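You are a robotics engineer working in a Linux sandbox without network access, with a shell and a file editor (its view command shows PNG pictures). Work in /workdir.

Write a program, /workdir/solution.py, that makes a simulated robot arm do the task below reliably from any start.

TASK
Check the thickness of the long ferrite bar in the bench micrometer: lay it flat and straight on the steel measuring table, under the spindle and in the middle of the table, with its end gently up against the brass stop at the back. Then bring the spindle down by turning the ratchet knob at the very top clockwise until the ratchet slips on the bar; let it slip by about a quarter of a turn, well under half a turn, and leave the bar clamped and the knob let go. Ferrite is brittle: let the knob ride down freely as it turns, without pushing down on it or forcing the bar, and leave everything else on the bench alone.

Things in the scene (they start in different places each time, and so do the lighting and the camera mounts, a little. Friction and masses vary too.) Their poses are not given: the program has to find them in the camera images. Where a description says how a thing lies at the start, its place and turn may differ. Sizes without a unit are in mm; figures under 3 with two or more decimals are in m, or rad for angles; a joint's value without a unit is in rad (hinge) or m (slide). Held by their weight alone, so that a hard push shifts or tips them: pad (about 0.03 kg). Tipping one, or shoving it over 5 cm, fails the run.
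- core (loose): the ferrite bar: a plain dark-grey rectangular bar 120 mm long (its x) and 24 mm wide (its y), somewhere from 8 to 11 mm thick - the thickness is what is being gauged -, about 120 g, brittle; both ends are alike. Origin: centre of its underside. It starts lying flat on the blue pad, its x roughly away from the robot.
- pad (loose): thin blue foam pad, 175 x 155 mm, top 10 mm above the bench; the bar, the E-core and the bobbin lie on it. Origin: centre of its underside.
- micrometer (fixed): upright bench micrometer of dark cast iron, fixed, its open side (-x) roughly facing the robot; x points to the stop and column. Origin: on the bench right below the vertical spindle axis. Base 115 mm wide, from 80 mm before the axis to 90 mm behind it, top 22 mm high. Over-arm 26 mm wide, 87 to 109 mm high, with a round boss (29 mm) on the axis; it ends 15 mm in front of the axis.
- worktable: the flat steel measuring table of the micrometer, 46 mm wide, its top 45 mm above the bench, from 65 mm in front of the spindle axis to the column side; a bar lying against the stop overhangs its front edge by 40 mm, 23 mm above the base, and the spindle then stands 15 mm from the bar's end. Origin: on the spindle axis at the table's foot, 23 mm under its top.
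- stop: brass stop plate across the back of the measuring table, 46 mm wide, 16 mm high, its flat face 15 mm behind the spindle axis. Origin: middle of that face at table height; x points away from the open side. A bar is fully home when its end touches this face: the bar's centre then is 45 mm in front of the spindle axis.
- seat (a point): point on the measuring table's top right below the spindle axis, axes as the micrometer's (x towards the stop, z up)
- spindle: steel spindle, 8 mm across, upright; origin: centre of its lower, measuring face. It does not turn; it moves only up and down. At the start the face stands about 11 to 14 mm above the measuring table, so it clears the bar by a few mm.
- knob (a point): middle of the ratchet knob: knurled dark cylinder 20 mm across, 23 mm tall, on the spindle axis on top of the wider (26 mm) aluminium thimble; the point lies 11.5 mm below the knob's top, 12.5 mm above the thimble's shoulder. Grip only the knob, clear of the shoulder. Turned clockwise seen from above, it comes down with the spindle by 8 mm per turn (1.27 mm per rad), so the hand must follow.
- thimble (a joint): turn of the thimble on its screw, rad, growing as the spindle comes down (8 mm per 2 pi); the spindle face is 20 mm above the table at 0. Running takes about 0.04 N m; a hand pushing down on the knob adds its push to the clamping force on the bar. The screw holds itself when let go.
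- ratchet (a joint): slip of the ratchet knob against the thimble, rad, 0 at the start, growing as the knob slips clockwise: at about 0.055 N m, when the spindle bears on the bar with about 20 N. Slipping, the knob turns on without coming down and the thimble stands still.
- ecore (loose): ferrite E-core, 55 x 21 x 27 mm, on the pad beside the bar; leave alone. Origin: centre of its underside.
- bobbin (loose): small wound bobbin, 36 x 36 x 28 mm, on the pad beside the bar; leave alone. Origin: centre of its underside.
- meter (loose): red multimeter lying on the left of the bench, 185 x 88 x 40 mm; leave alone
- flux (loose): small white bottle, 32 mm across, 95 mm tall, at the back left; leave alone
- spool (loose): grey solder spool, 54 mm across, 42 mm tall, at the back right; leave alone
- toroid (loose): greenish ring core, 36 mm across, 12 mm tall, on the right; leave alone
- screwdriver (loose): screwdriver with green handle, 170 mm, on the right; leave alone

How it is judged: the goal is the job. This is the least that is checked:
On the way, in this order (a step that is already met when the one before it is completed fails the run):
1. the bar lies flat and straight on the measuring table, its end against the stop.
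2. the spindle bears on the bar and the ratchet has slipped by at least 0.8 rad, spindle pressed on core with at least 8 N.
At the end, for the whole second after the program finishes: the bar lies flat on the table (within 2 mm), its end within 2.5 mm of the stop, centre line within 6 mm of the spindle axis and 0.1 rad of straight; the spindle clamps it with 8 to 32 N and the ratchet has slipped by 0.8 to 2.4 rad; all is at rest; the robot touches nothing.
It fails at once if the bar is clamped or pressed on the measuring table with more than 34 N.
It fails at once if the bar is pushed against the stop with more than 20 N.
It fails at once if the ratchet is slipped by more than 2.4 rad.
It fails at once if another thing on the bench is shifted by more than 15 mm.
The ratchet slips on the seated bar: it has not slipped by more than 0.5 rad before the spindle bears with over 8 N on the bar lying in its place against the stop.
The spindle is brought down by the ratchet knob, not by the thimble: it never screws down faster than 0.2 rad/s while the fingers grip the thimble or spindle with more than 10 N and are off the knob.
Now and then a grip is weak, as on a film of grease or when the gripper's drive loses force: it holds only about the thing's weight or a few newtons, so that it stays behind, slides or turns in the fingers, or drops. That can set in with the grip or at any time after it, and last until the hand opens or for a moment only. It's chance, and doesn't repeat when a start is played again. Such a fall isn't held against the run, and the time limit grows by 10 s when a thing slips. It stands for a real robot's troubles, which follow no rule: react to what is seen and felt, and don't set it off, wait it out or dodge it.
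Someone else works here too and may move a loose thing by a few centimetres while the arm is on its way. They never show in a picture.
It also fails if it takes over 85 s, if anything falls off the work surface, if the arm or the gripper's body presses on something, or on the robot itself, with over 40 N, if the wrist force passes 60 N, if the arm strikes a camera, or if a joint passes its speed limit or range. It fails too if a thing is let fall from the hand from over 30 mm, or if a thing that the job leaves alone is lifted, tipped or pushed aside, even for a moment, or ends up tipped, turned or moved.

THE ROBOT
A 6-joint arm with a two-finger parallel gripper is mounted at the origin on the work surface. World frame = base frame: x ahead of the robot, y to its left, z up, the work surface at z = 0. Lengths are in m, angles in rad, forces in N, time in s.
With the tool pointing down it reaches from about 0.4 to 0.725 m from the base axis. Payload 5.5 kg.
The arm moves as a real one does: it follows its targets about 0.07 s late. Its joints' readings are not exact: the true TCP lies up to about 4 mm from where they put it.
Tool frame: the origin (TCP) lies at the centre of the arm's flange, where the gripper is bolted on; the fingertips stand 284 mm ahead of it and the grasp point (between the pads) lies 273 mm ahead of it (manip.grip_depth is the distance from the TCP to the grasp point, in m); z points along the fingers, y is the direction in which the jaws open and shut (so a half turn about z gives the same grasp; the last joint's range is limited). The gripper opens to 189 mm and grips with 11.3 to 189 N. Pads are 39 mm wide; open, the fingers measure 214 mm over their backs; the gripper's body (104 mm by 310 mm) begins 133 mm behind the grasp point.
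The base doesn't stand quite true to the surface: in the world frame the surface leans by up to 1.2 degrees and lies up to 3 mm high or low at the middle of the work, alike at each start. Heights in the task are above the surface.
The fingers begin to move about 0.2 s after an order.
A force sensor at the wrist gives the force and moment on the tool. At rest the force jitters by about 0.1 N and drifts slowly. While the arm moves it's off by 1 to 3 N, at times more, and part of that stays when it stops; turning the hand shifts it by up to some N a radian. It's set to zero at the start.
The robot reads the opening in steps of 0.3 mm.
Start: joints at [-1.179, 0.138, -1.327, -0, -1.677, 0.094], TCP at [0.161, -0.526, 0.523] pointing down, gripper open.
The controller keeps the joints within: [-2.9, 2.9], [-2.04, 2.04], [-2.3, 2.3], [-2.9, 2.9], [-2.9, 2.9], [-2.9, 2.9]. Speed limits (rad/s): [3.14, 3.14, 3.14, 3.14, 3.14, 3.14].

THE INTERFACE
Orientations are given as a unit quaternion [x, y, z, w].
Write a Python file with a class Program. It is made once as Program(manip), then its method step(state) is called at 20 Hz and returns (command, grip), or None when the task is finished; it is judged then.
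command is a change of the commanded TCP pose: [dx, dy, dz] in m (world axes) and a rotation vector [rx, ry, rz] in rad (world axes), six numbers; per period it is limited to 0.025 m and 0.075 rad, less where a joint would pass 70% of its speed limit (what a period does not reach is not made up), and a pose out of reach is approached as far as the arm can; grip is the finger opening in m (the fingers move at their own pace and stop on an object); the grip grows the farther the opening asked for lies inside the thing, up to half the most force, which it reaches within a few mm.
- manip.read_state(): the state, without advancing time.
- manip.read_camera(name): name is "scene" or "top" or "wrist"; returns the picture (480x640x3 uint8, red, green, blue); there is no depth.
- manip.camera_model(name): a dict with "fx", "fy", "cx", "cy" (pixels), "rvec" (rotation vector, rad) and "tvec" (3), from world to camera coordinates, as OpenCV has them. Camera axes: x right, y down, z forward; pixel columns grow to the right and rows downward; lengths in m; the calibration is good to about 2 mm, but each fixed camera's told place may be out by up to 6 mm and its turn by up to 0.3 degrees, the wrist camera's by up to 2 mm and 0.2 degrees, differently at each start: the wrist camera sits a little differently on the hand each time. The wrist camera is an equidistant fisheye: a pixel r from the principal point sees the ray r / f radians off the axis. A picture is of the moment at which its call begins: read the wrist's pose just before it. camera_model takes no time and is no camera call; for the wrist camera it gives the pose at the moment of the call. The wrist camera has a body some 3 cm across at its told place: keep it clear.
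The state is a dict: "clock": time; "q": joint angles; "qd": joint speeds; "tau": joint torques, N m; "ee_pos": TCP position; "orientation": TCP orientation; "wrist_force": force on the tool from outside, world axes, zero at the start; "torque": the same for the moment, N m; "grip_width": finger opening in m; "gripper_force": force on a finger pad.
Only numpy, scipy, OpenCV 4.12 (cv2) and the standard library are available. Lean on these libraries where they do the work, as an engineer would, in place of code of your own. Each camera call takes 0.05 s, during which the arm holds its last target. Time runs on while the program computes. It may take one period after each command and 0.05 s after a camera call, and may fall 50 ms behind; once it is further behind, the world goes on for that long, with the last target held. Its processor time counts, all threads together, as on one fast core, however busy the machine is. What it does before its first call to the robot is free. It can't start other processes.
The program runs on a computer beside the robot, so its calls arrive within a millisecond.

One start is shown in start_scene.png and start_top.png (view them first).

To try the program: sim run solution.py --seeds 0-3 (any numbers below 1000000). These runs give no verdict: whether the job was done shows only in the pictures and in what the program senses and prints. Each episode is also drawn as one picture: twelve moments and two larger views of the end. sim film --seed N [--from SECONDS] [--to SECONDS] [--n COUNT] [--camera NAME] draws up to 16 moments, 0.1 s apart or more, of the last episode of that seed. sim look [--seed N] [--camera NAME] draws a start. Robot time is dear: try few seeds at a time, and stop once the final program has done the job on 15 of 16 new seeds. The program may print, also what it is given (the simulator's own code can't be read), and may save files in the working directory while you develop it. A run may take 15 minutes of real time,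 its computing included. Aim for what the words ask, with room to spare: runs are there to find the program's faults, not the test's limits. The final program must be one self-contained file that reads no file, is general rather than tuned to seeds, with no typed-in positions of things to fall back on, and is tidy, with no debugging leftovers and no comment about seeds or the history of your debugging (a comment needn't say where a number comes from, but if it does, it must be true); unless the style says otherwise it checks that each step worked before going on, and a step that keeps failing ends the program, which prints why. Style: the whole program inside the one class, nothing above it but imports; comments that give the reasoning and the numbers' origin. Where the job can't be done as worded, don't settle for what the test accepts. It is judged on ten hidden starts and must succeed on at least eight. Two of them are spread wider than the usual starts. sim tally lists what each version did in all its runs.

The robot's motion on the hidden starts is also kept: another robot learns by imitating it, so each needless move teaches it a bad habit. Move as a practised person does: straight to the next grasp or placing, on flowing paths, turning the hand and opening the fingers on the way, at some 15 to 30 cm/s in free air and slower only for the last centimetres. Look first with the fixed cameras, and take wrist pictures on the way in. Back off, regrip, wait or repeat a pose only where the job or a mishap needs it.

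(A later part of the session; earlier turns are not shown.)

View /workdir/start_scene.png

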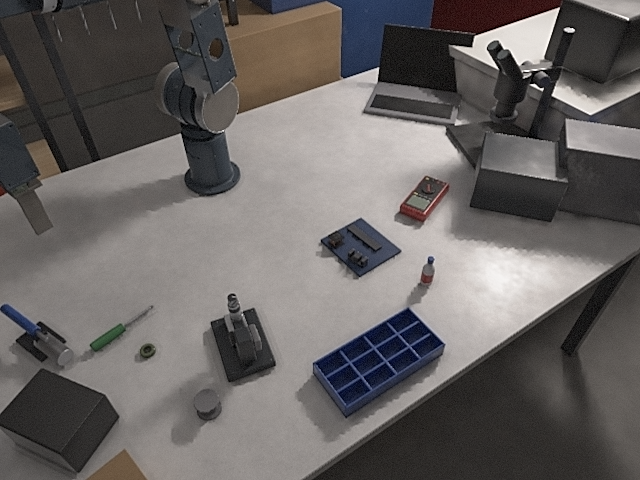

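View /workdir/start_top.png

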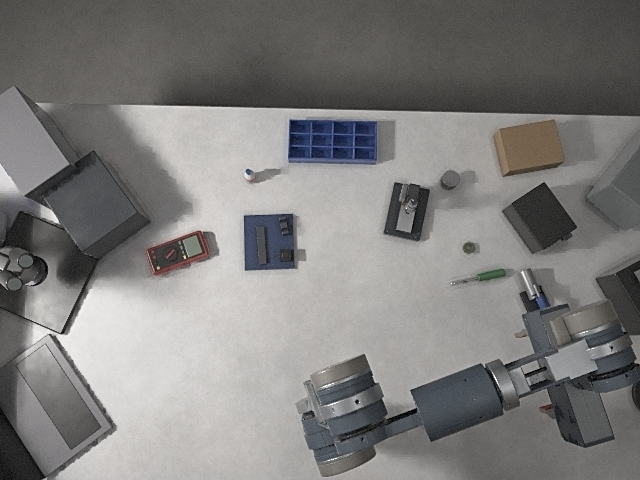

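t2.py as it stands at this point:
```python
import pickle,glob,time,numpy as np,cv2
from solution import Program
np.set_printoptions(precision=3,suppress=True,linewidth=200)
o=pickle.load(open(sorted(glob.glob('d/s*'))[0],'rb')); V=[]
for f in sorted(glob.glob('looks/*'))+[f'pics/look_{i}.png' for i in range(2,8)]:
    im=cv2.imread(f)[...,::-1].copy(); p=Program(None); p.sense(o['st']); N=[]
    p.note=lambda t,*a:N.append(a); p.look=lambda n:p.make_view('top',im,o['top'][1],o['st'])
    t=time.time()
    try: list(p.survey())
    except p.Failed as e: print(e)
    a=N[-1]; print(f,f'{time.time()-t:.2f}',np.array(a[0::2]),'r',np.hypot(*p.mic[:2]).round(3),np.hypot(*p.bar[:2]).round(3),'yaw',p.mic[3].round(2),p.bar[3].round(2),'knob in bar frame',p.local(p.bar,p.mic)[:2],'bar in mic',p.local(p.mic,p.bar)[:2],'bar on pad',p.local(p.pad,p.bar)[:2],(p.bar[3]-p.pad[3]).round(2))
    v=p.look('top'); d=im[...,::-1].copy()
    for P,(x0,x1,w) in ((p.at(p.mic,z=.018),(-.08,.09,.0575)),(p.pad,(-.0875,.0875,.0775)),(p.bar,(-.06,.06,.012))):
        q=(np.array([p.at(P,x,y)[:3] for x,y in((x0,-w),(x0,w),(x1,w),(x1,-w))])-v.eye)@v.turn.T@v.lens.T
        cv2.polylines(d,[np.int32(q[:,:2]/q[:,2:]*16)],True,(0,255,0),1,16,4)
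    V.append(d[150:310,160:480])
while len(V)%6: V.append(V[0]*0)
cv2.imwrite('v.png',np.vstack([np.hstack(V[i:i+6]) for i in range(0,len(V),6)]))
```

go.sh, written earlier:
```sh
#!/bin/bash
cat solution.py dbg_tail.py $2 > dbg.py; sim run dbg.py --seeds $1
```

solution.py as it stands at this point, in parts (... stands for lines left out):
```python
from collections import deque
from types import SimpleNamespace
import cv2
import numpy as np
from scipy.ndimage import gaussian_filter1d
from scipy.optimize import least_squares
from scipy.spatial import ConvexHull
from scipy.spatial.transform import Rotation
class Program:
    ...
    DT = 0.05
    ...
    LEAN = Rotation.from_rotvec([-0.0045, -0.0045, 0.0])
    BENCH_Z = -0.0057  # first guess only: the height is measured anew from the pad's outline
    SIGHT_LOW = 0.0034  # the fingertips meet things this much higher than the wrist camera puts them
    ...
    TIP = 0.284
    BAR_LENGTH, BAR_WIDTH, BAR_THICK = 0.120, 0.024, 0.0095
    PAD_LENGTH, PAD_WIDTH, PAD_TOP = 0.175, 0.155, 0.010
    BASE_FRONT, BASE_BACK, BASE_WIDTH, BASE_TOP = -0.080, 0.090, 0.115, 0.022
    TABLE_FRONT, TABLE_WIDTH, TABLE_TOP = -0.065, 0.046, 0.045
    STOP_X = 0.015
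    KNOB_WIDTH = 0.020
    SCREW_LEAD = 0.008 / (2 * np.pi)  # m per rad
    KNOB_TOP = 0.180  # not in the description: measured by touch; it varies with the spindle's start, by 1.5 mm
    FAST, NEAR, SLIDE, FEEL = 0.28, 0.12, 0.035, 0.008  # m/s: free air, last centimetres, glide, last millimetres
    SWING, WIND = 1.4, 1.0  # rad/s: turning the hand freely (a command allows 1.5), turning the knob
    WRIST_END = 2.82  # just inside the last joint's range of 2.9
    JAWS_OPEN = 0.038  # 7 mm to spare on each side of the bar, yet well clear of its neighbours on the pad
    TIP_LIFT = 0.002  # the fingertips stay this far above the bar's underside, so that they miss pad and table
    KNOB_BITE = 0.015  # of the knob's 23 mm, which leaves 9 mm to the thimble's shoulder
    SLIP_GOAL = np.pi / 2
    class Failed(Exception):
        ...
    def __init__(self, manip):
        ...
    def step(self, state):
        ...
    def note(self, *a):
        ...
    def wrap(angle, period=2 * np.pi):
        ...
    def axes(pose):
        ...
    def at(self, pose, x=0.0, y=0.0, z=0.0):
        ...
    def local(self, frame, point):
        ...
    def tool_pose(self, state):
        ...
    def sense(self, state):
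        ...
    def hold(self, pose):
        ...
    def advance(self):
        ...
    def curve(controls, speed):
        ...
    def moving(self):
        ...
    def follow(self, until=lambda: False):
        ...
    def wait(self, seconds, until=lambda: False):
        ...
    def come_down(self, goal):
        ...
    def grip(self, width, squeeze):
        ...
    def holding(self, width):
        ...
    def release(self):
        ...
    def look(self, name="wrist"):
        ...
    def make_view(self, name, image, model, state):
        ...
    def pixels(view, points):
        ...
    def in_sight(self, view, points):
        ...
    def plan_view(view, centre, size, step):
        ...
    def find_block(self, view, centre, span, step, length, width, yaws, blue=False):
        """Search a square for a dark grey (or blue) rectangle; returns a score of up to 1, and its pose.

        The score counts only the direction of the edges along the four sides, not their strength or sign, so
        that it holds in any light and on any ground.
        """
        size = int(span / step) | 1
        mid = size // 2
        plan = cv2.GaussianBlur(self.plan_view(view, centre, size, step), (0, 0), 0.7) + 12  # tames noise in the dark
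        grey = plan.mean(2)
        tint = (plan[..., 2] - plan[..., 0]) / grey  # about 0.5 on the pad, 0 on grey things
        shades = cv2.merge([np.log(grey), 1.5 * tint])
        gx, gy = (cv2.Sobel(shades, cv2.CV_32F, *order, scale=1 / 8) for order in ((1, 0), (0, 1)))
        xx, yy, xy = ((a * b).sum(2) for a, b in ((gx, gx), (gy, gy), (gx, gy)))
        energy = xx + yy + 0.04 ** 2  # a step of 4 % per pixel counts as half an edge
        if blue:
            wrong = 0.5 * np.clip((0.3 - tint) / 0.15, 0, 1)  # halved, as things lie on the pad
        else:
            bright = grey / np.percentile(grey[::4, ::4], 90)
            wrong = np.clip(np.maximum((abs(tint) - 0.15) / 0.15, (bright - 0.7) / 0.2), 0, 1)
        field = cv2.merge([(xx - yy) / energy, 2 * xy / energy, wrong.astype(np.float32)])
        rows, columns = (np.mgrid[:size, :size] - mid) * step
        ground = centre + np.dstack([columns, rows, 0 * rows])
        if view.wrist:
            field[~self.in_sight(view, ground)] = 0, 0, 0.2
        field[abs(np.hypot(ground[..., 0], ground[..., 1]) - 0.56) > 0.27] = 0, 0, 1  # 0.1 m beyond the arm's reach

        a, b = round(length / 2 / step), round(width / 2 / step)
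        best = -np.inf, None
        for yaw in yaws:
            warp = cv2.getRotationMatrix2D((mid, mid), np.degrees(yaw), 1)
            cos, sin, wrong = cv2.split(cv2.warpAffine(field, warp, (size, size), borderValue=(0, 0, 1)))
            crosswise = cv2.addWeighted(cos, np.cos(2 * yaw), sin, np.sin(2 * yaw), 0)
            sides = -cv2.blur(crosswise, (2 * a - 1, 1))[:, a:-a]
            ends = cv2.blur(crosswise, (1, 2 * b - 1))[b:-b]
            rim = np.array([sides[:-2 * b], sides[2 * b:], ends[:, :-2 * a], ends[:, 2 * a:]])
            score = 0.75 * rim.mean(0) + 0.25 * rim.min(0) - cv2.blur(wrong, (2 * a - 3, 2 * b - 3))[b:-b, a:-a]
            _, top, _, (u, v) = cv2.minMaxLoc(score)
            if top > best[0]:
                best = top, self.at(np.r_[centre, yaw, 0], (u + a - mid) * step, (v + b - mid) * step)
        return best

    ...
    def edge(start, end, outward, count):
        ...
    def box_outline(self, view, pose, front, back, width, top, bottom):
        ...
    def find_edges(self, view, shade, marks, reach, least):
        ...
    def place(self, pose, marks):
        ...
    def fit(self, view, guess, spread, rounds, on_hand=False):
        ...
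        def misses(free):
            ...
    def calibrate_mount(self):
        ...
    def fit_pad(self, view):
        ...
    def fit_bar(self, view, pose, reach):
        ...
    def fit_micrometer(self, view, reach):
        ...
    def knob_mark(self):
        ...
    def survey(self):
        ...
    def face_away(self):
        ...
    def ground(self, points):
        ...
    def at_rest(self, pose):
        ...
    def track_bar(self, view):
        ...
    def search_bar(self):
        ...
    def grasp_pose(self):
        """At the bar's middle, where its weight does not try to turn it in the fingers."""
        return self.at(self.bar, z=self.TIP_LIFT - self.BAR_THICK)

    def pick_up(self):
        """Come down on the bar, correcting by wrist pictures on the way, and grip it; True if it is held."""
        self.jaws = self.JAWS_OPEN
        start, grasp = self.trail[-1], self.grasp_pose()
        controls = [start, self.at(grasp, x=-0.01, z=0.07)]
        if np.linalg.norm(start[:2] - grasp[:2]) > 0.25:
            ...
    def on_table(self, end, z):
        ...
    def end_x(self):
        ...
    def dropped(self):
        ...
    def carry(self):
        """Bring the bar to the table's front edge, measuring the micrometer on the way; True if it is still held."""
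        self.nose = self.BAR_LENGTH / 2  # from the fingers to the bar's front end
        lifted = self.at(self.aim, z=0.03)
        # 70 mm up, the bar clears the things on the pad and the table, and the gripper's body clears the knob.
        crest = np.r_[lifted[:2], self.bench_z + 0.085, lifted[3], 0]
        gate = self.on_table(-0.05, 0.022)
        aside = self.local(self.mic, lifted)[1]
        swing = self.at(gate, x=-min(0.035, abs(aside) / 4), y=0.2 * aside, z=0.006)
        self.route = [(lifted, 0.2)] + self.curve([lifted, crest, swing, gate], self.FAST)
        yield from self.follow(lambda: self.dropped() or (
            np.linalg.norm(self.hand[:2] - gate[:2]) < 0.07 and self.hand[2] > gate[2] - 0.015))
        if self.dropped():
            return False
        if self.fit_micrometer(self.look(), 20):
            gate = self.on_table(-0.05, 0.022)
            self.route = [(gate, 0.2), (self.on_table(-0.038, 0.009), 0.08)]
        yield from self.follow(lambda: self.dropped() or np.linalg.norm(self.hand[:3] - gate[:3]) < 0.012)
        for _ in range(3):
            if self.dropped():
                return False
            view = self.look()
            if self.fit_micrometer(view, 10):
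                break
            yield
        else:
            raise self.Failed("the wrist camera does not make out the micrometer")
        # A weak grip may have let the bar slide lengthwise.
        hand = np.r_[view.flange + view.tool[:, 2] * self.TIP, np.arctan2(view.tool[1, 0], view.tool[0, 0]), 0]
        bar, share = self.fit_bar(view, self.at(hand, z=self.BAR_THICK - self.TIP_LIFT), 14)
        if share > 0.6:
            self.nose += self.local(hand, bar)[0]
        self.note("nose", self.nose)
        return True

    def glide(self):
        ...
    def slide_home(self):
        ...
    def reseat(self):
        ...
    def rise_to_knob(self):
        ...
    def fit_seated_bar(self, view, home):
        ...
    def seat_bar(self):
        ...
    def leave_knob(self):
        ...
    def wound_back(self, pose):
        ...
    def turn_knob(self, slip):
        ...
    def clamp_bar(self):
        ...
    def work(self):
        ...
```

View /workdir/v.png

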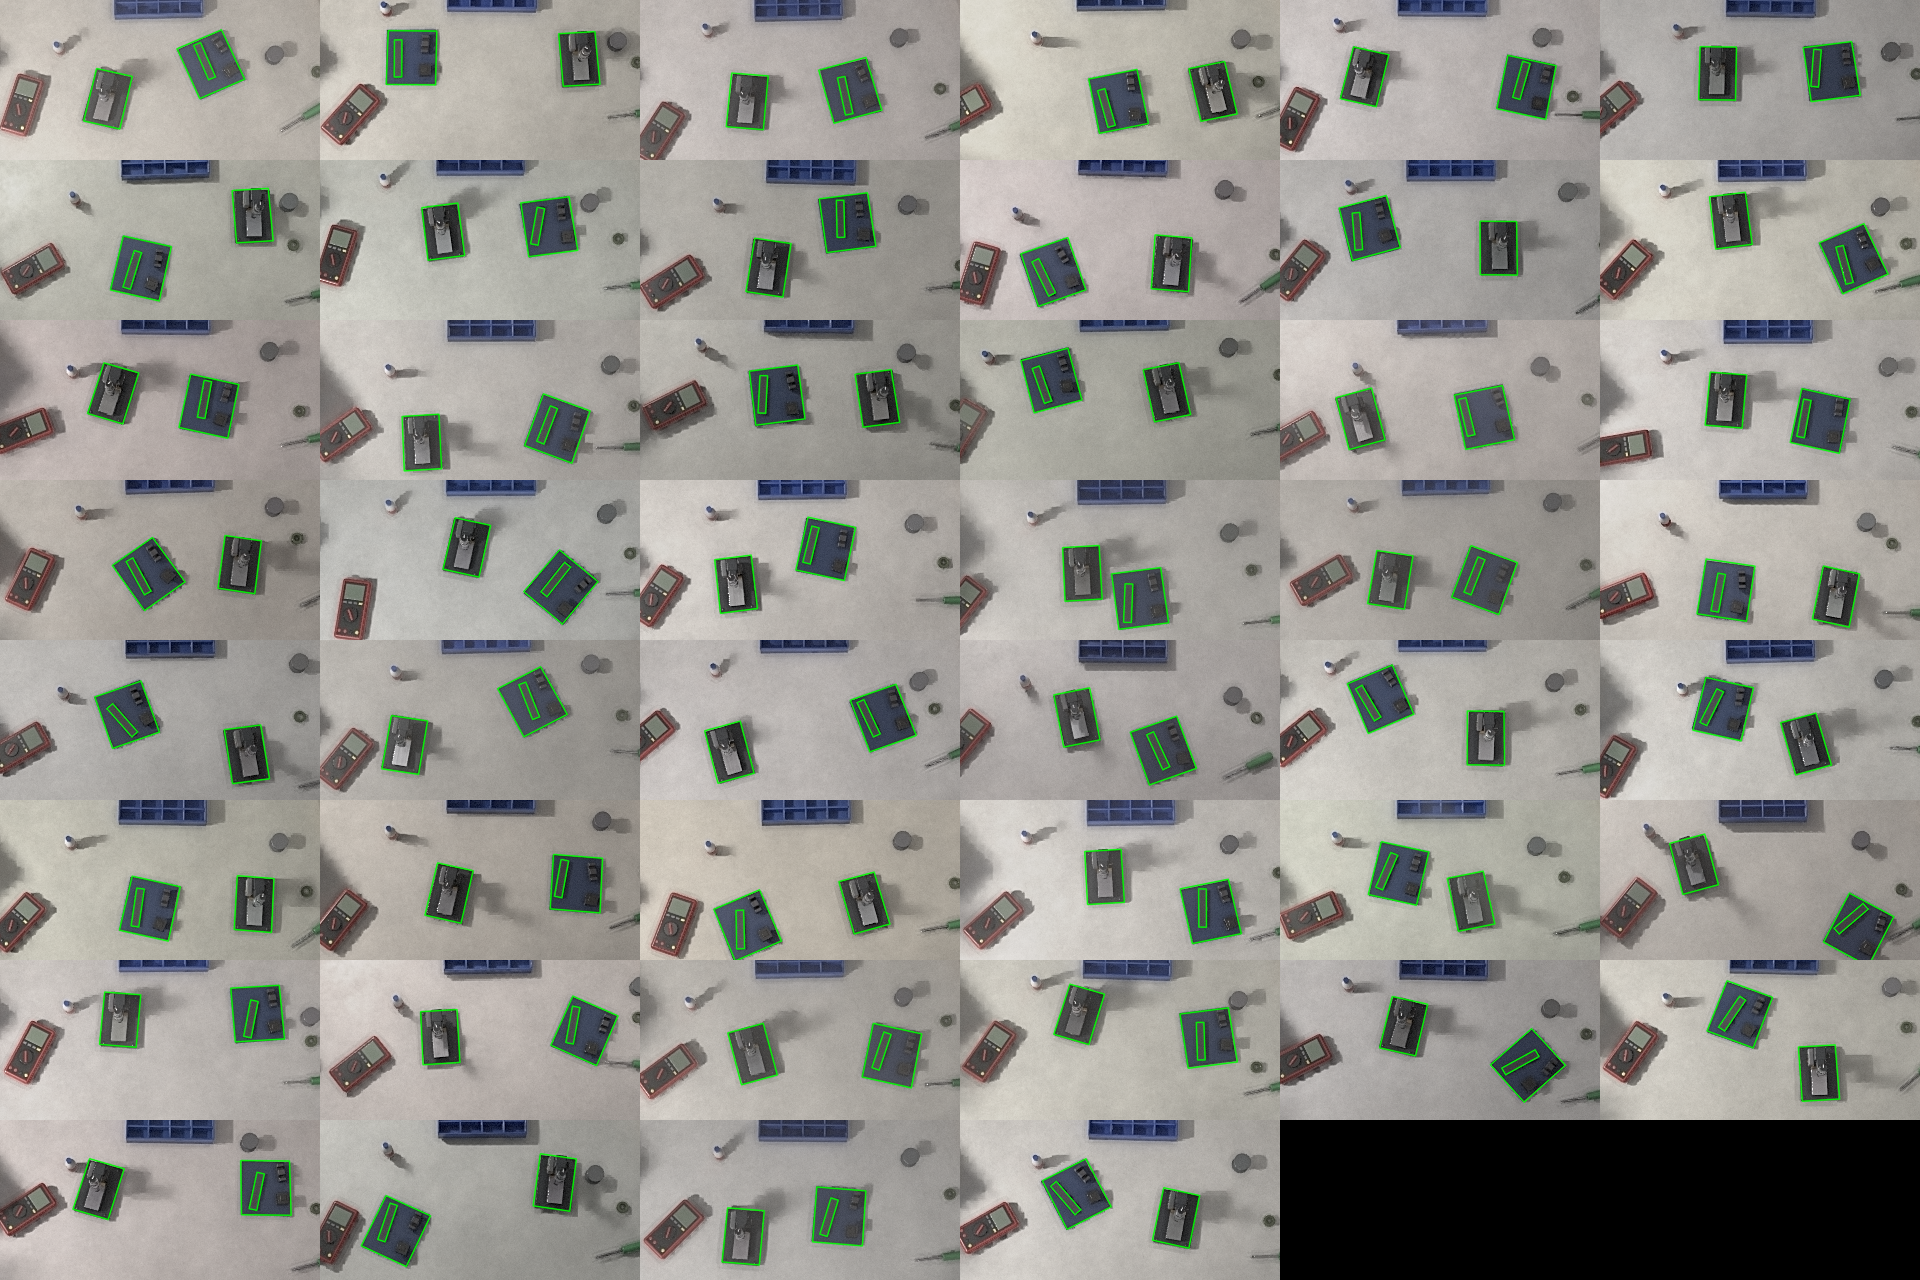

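```bash
cd /workdir; python3 - <<'E'
s=open('solution.py').read()
def rep(a,b):
    global s
    assert s.count(a)==1,a
    s=s.replace(a,b)
rep("""        tint = (plan[..., 2] - plan[..., 0]) / grey  # about 0.5 on the pad, 0 on grey things
""","""        tint = (plan[..., 2] - plan[..., 0]) / grey  # 0.2 (in glare) to 0.5 on the pad, 0 on grey things
        bench = grey > np.percentile(grey[::4, ::4], 75)
        tint -= np.median(tint[bench][::16])  # the colour of the light
""")
rep("wrong = 0.5 * np.clip((0.3 - tint) / 0.15, 0, 1)","wrong = 0.5 * np.clip((0.2 - tint) / 0.1, 0, 1)")
rep("""            bright = grey / np.percentile(grey[::4, ::4], 90)
            wrong = np.clip(np.maximum((abs(tint) - 0.15) / 0.15, (bright - 0.7) / 0.2), 0, 1)""","""            bright = grey / np.median(grey[bench][::16])
            wrong = np.clip(np.maximum((abs(tint - 0.05) - 0.15) / 0.15, (bright - 0.7) / 0.2), 0, 1)""")
rep('''        """At the bar's middle, where its weight does not try to turn it in the fingers."""
        return self.at(self.bar, z=self.TIP_LIFT - self.BAR_THICK)
''','''        """At the bar's middle, where its weight does not try to turn it in the fingers.

        Down here the gripper's body (104 by 310 mm) is lower than the knob, so if that stands within 25 mm of it,
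        the grasp moves toward the bar's near end.
        """
        x, y, _ = self.local(self.bar, self.at(self.mic, z=self.KNOB_TOP))
        back = np.clip(0.077 - x, 0, 0.038) if abs(y) < 0.180 and x > 0 else 0.0
        return self.at(self.bar, x=-back, z=self.TIP_LIFT - self.BAR_THICK)
''')
rep("""        self.nose = self.BAR_LENGTH / 2  # from the fingers to the bar's front end
""","""        self.nose = self.BAR_LENGTH / 2 - self.local(self.bar, self.hand)[0]  # from the fingers to the front end
""")
rep("y=0.2 * aside","y=0.35 * aside")
rep("""        bar, share = self.fit_bar(view, self.at(hand, z=self.BAR_THICK - self.TIP_LIFT), 14)
        if share > 0.6:
            self.nose += self.local(hand, bar)[0]""","""        held = self.at(hand, x=self.nose - self.BAR_LENGTH / 2, z=self.BAR_THICK - self.TIP_LIFT)
        bar, share = self.fit_bar(view, held, 14)
        if share > 0.6:
            self.nose += self.local(held, bar)[0]""")
open('solution.py','w').write(s)
E
python3 t2.py | cut -c1-45 | awk '{printf "%s | ", $0; if(NR%3==0) print ""}'; ./go.sh 0-2
```

```text
looks/100.png 0.19 [0.767 0.731 0.581] r 0.57 | looks/101.png 0.18 [0.838 0.826 0.668] r 0.70 | looks/102.png 0.18 [0.813 0.738 0.605] r 0.56 | 
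looks/103.png 0.15 [0.815 0.826 0.71 ] r 0.6  | looks/104.png 0.16 [0.808 0.829 0.702] r 0.66 | looks/105.png 0.18 [0.876 0.793 0.687] r 0.64 | 
looks/106.png 0.17 [0.766 0.843 0.634] r 0.70 | looks/107.png 0.18 [0.802 0.794 0.734] r 0.64 | looks/108.png 0.18 [0.802 0.841 0.652] r 0.52 | 
looks/109.png 0.17 [0.848 0.829 0.705] r 0.52 | looks/110.png 0.19 [0.86  0.811 0.709] r 0.57 | looks/111.png 0.19 [0.834 0.834 0.698] r 0.66 | 
looks/112.png 0.21 [0.832 0.811 0.71 ] r 0.64 | looks/113.png 0.18 [0.783 0.768 0.588] r 0.51 | looks/114.png 0.18 [0.829 0.816 0.616] r 0.62 | 
looks/115.png 0.18 [0.79  0.822 0.71 ] r 0.62 | looks/116.png 0.19 [0.621 0.731 0.557] r 0.61 | looks/117.png 0.19 [0.867 0.801 0.693] r 0.61 | 
looks/118.png 0.21 [0.861 0.816 0.679] r 0.60 | looks/119.png 0.20 [0.834 0.806 0.622] r 0.63 | looks/120.png 0.20 [0.814 0.82  0.718] r 0.57 | 
looks/121.png 0.18 [0.891 0.741 0.561] r 0.57 | looks/122.png 0.17 [0.829 0.694 0.511] r 0.56 | looks/123.png 0.19 [0.818 0.826 0.671] r 0.50 | 
looks/124.png 0.20 [0.882 0.783 0.652] r 0.52 | looks/125.png 0.20 [0.609 0.756 0.568] r 0.58 | looks/126.png 0.17 [0.809 0.797 0.691] r 0.56 | 
looks/127.png 0.17 [0.688 0.742 0.639] r 0.62 | looks/128.png 0.20 [0.827 0.81  0.772] r 0.53 | looks/129.png 0.20 [0.892 0.822 0.655] r 0.52 | 
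looks/130.png 0.19 [0.866 0.828 0.65 ] r 0.56 | looks/131.png 0.21 [0.873 0.841 0.644] r 0.57 | looks/132.png 0.21 [0.825 0.852 0.696] r 0.53 | 
looks/133.png 0.21 [0.809 0.792 0.655] r 0.60 | looks/134.png 0.19 [0.789 0.806 0.63 ] r 0.52 | looks/135.png 0.21 [0.648 0.772 0.628] r 0.69 | 
looks/136.png 0.19 [0.738 0.788 0.69 ] r 0.68 | looks/137.png 0.19 [0.758 0.836 0.711] r 0.62 | looks/138.png 0.19 [0.843 0.672 0.434] r 0.58 | 
looks/139.png 0.20 [0.859 0.799 0.627] r 0.69 | pics/look_2.png 0.19 [0.856 0.801 0.681] r 0. | pics/look_3.png 0.20 [0.837 0.829 0.717] r 0. | 
pics/look_4.png 0.20 [0.858 0.806 0.608] r 0. | pics/look_5.png 0.20 [0.69  0.786 0.629] r 0. | pics/look_6.png 0.19 [0.778 0.724 0.532] r 0. | 
pics/look_7.png 0.19 [0.842 0.826 0.707] r 0. | seed 0: stopped at 0.10 s: the program stopped with an error, or used up its computing time (0.1 s)
  peaks (forces smoothed over 0.04 s; joint_speed as a share of its limit): {'wrist_N': 0.03, 'joint_speed': 0.0}
  printed:
    Traceback (most recent call last):
      File "/workdir/dbg.py", line 820, in step
        s.D['log'].append(dict(st, hand=s.hand, aim=s.aim, trim=s.trim.copy(), jaws=s.jaws, force=s.force))
                                                                ^^^^^^
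    AttributeError: 'Program' object has no attribute 'trim'. Did you mean: 'trail'?
    0.00 mount 0 [ 0.1628 -0.5261  0.2359 -1.2728  0.0065] 0.9318
    0.00 survey 0.8599 [ 0.5476  0.2444 -0.0057 -0.3108  0.    ] 0.8105 [ 0.5128 -0.0613  0.0043  0.4592  0.    ] 0.7418 [ 0.5074 -0.0376  0.0138  0.3884  0.    ]
seed 1: stopped at 0.10 s: the program stopped with an error, or used up its computing time (0.1 s)
  peaks (forces smoothed over 0.04 s; joint_speed as a share of its limit): {'wrist_N': 0.03, 'joint_speed': 0.0}
  printed:
    Traceback (most recent call last):
      File "/workdir/dbg.py", line 820, in step
        s.D['log'].append(dict(st, hand=s.hand, aim=s.aim, trim=s.trim.copy(), jaws=s.jaws, force=s.force))
                                                                ^^^^^^
    AttributeError: 'Program' object has no attribute 'trim'. Did you mean: 'trail'?
    0.00 mount 0 [ 0.1646 -0.526   0.2354 -1.2732  0.0065] 0.9545
    0.00 survey 0.8214 [ 0.6086 -0.0883 -0.0057  0.2492  0.    ] 0.7994 [0.6497 0.125  0.0043 0.0392 0.    ] 0.6028 [ 0.6579  0.1524  0.0138 -0.0816  0.    ]
seed 2: stopped at 0.10 s: the program stopped with an error, or used up its computing time (0.1 s)
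  peaks (forces smoothed over 0.04 s; joint_speed as a share of its limit): {'wrist_N': 0.03, 'joint_speed': 0.0}
  printed:
    Traceback (most recent call last):
      File "/workdir/dbg.py", line 820, in step
        s.D['log'].append(dict(st, hand=s.hand, aim=s.aim, trim=s.trim.copy(), jaws=s.jaws, force=s.force))
                                                                ^^^^^^
    AttributeError: 'Program' object has no attribute 'trim'. Did you mean: 'trail'?
    0.00 mount 0 [ 0.1626 -0.526   0.2346 -1.2779  0.0065] 0.9091
    0.00 survey 0.8486 [ 0.6416  0.1423 -0.0057 -0.2408  0.    ] 0.8059 [ 0.5323 -0.2522  0.0043 -0.8708  0.    ] 0.7156 [ 0.5381 -0.2244  0.0138 -1.0916  0.    ]
3 run
```

```bash
cd /workdir; sed -i 's/trim=s.trim.copy()/lift=s.lift/' dbg_tail.py; mkdir -p old; mv d/r* old/; ./go.sh 0-2
```

```text
seed 0: ran (21.64 s, 0.09 s of it while the program computed)
  peaks (forces smoothed over 0.04 s; joint_speed as a share of its limit): {'wrist_N': 12.66, 'joint_speed': 0.46}
  printed:
    0.00 mount 0 [ 0.1628 -0.5261  0.2359 -1.2728  0.0065] 0.9318
    0.00 survey 0.8599 [ 0.5476  0.2444 -0.0057 -0.3108  0.    ] 0.8105 [ 0.5128 -0.0613  0.0043  0.4592  0.    ] 0.7418 [ 0.5074 -0.0376  0.0138  0.3884  0.    ]
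    2.64 pad 2 [ 0.503  -0.0623  0.0041  0.4954  0.    ] 0.9583
    2.69 track 0.8627 [ 0.4982 -0.0414  0.0138  0.3884  0.    ]
    2.69 bar 2 [ 0.4982 -0.0412  0.0136  0.3957  0.    ] 1.0
    3.04 track 0.8689 [ 0.4982 -0.0412  0.0136  0.3957  0.    ]
    3.04 bar 3 [ 0.4979 -0.0418  0.0136  0.394   0.    ] 1.0
    4.44 grip 0.023 93.4255
    5.84 mic 4 [ 0.5401  0.2409 -0.0067 -0.2926  0.    ] 0.7564
    6.14 mic 5 [ 0.5401  0.2402 -0.0063 -0.2927  0.    ] 0.9103
    6.14 bar 5 [ 0.4344  0.2648  0.0682 -0.2853  0.    ] 0.9583
    6.14 nose 0.0596
    7.04 landed True [-0.0771  0.      0.0476] [-0.3698 -0.08    3.7722]
    8.19 stop 0.0137 [-0.0459 -0.0001  0.0484] 4.6092 0.3957
    11.64 mic 6 [ 0.5409  0.24   -0.006  -0.294   0.    ] 0.9138
    11.64 bar 6 [ 0.4976  0.2527  0.0485 -0.2842  0.    ] 0.7344
    11.64 seated -0.0001 -0.0004 0.0098 0.7344
    13.09 grip 0.0196 23.1081
    13.09 mark 7 -2.8416 30.7947 22.6548
    14.39 mark 8 -2.9291 60.6713 44.4148
    14.39 turn 0.0 -0.0876 0.5571
    15.44 mark 9 -3.081 68.1461 64.6859
    15.44 turn -0.0026 -0.2394 0.9076
    16.49 mark 10 3.1029 48.3241 21.8582
    16.49 turn 0.0012 -0.3387 -0.2138
    The fingers slid on the knob: gripping it anew.
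    16.49 slip 0.6695
    17.64 grip 0.0196 22.9623
    17.64 mark 11 3.0612 42.5625 23.9866
    19.14 mark 12 3.1087 86.4933 55.9823
    19.14 turn 1.6137 0.0476 -10.1217
    19.14 slip 1.6137
    The bar is clamped; the ratchet slipped by about 1.61 rad.
    d/r15517_10707.pkl
seed 1: ran (21.03 s, 0.13 s of it while the program computed)
  peaks (forces smoothed over 0.04 s; joint_speed as a share of its limit): {'wrist_N': 7.97, 'joint_speed': 0.44}
  printed:
    0.00 mount 0 [ 0.1646 -0.526   0.2354 -1.2732  0.0065] 0.9545
    0.00 survey 0.8214 [ 0.6086 -0.0883 -0.0057  0.2492  0.    ] 0.7994 [0.6497 0.125  0.0043 0.0392 0.    ] 0.6028 [ 0.6579  0.1524  0.0138 -0.0816  0.    ]
    3.53 pad 2 [0.654  0.1101 0.0039 0.0439 0.    ] 0.94
    3.58 track 0.8124 [ 0.6608  0.1381  0.0138 -0.0816  0.    ]
    3.58 bar 2 [ 0.6598  0.1381  0.0134 -0.0892  0.    ] 0.9219
    3.98 track 0.6884 [ 0.66    0.1401  0.0134 -0.0892  0.    ]
    3.98 bar 3 [ 0.659   0.1381  0.0112 -0.0875  0.    ] 0.9811
    5.38 grip 0.0233 94.022
    6.68 mic 4 [ 0.6119 -0.105  -0.0058  0.271   0.    ] 0.8846
    7.08 mic 5 [ 0.6119 -0.1045 -0.0062  0.2681  0.    ] 0.9103
    7.08 bar 5 [ 0.503  -0.1277  0.0688  0.2267  0.    ] 0.5862
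    7.08 nose 0.0598
    7.98 landed True [-0.0772 -0.0001  0.0475] [-2.1438  0.2672  7.5665]
    9.13 stop 0.0135 [-0.0462  0.0004  0.0484] 3.5814 0.6236
    11.73 mic 6 [ 0.6133 -0.1051 -0.0062  0.269   0.    ] 1.0
    11.73 bar 6 [ 0.57   -0.1172  0.0483  0.2628  0.    ] 0.75
    11.73 seated 0.0 -0.0002 -0.0061 0.75
    13.78 grip 0.0196 22.7827
    13.78 mark 7 -2.718 50.9007 39.3726
    15.08 mark 8 -2.7006 44.7144 37.3004
    15.08 turn 0.008 0.0174 0.1665
    16.13 mark 9 -2.8525 89.7706 66.2058
    16.13 turn 0.0112 -0.1344 -0.6141
    17.18 mark 10 -2.8995 41.1467 61.2772
    17.18 turn 0.3991 -0.1814 2.5537
    18.53 mark 11 -2.8683 39.7153 39.4832
    18.53 turn 1.5803 -0.1502 2.8998
    18.53 slip 1.5803
    The bar is clamped; the ratchet slipped by about 1.58 rad.
    d/r15517_10709.pkl
seed 2: ran (20.5 s, 0.1 s of it while the program computed)
  peaks (forces smoothed over 0.04 s; joint_speed as a share of its limit): {'wrist_N': 8.04, 'joint_speed': 0.46}
  printed:
    0.00 mount 0 [ 0.1626 -0.526   0.2346 -1.2779  0.0065] 0.9091
    0.00 survey 0.8486 [ 0.6416  0.1423 -0.0057 -0.2408  0.    ] 0.8059 [ 0.5323 -0.2522  0.0043 -0.8708  0.    ] 0.7156 [ 0.5381 -0.2244  0.0138 -1.0916  0.    ]
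    2.35 pad 2 [ 0.52   -0.2483  0.0034 -0.8738  0.    ] 1.0
    2.40 track 0.8403 [ 0.5247 -0.2246  0.0138 -1.0916  0.    ]
    2.40 bar 2 [ 0.5254 -0.2233  0.0129 -1.0809  0.    ] 1.0
    2.75 track 0.7785 [ 0.5272 -0.2223  0.0129 -1.0809  0.    ]
    2.75 bar 3 [ 0.5248 -0.2225  0.013  -1.083   0.    ] 1.0
    4.15 grip 0.0233 94.4981
    5.75 mic 4 [ 0.63    0.1443 -0.0075 -0.2388  0.    ] 0.6795
    6.05 mic 5 [ 0.6295  0.1421 -0.0061 -0.2502  0.    ] 0.8974
    6.05 bar 5 [ 0.5262  0.159   0.0706 -0.2284  0.    ] 0.9167
    6.05 nose 0.0595
    7.10 landed True [-0.0718 -0.      0.0467] [-2.1052 -0.6097  9.7517]
    8.10 stop 0.0136 [-0.0459 -0.0003  0.0477] 2.7895 1.1485
    11.35 mic 6 [ 0.6311  0.142  -0.0064 -0.2474  0.    ] 0.9483
    11.35 bar 6 [ 0.5872  0.1526  0.0481 -0.2385  0.    ] 0.6875
    11.35 seated -0.0001 -0.0004 0.0089 0.6875
    12.80 grip 0.0196 23.0486
    12.80 mark 7 -3.1082 37.7727 19.7417
    14.10 mark 8 3.0875 57.5403 33.2341
    14.10 turn 0.0025 -0.0875 0.7603
    15.15 mark 9 3.0403 81.1267 63.3906
    15.15 turn -0.0043 -0.1346 0.5648
    16.20 mark 10 2.9409 49.9207 15.97
    16.20 turn 0.0553 -0.234 0.5872
    17.25 mark 11 3.1033 53.0339 28.3792
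    17.25 turn 1.023 -0.0716 1.5227
    18.00 mark 12 3.058 102.695 69.7133
    18.00 turn 1.6066 -0.117 1.6265
    18.00 slip 1.6066
    The bar is clamped; the ratchet slipped by about 1.61 rad.
    d/r15526_10711.pkl
seed 0 drawn, picture: /workdir/pics/film_14_0.png
seed 1 drawn, picture: /workdir/pics/film_14_1.png
seed 2 drawn, picture: /workdir/pics/film_14_2.png
3 run
```

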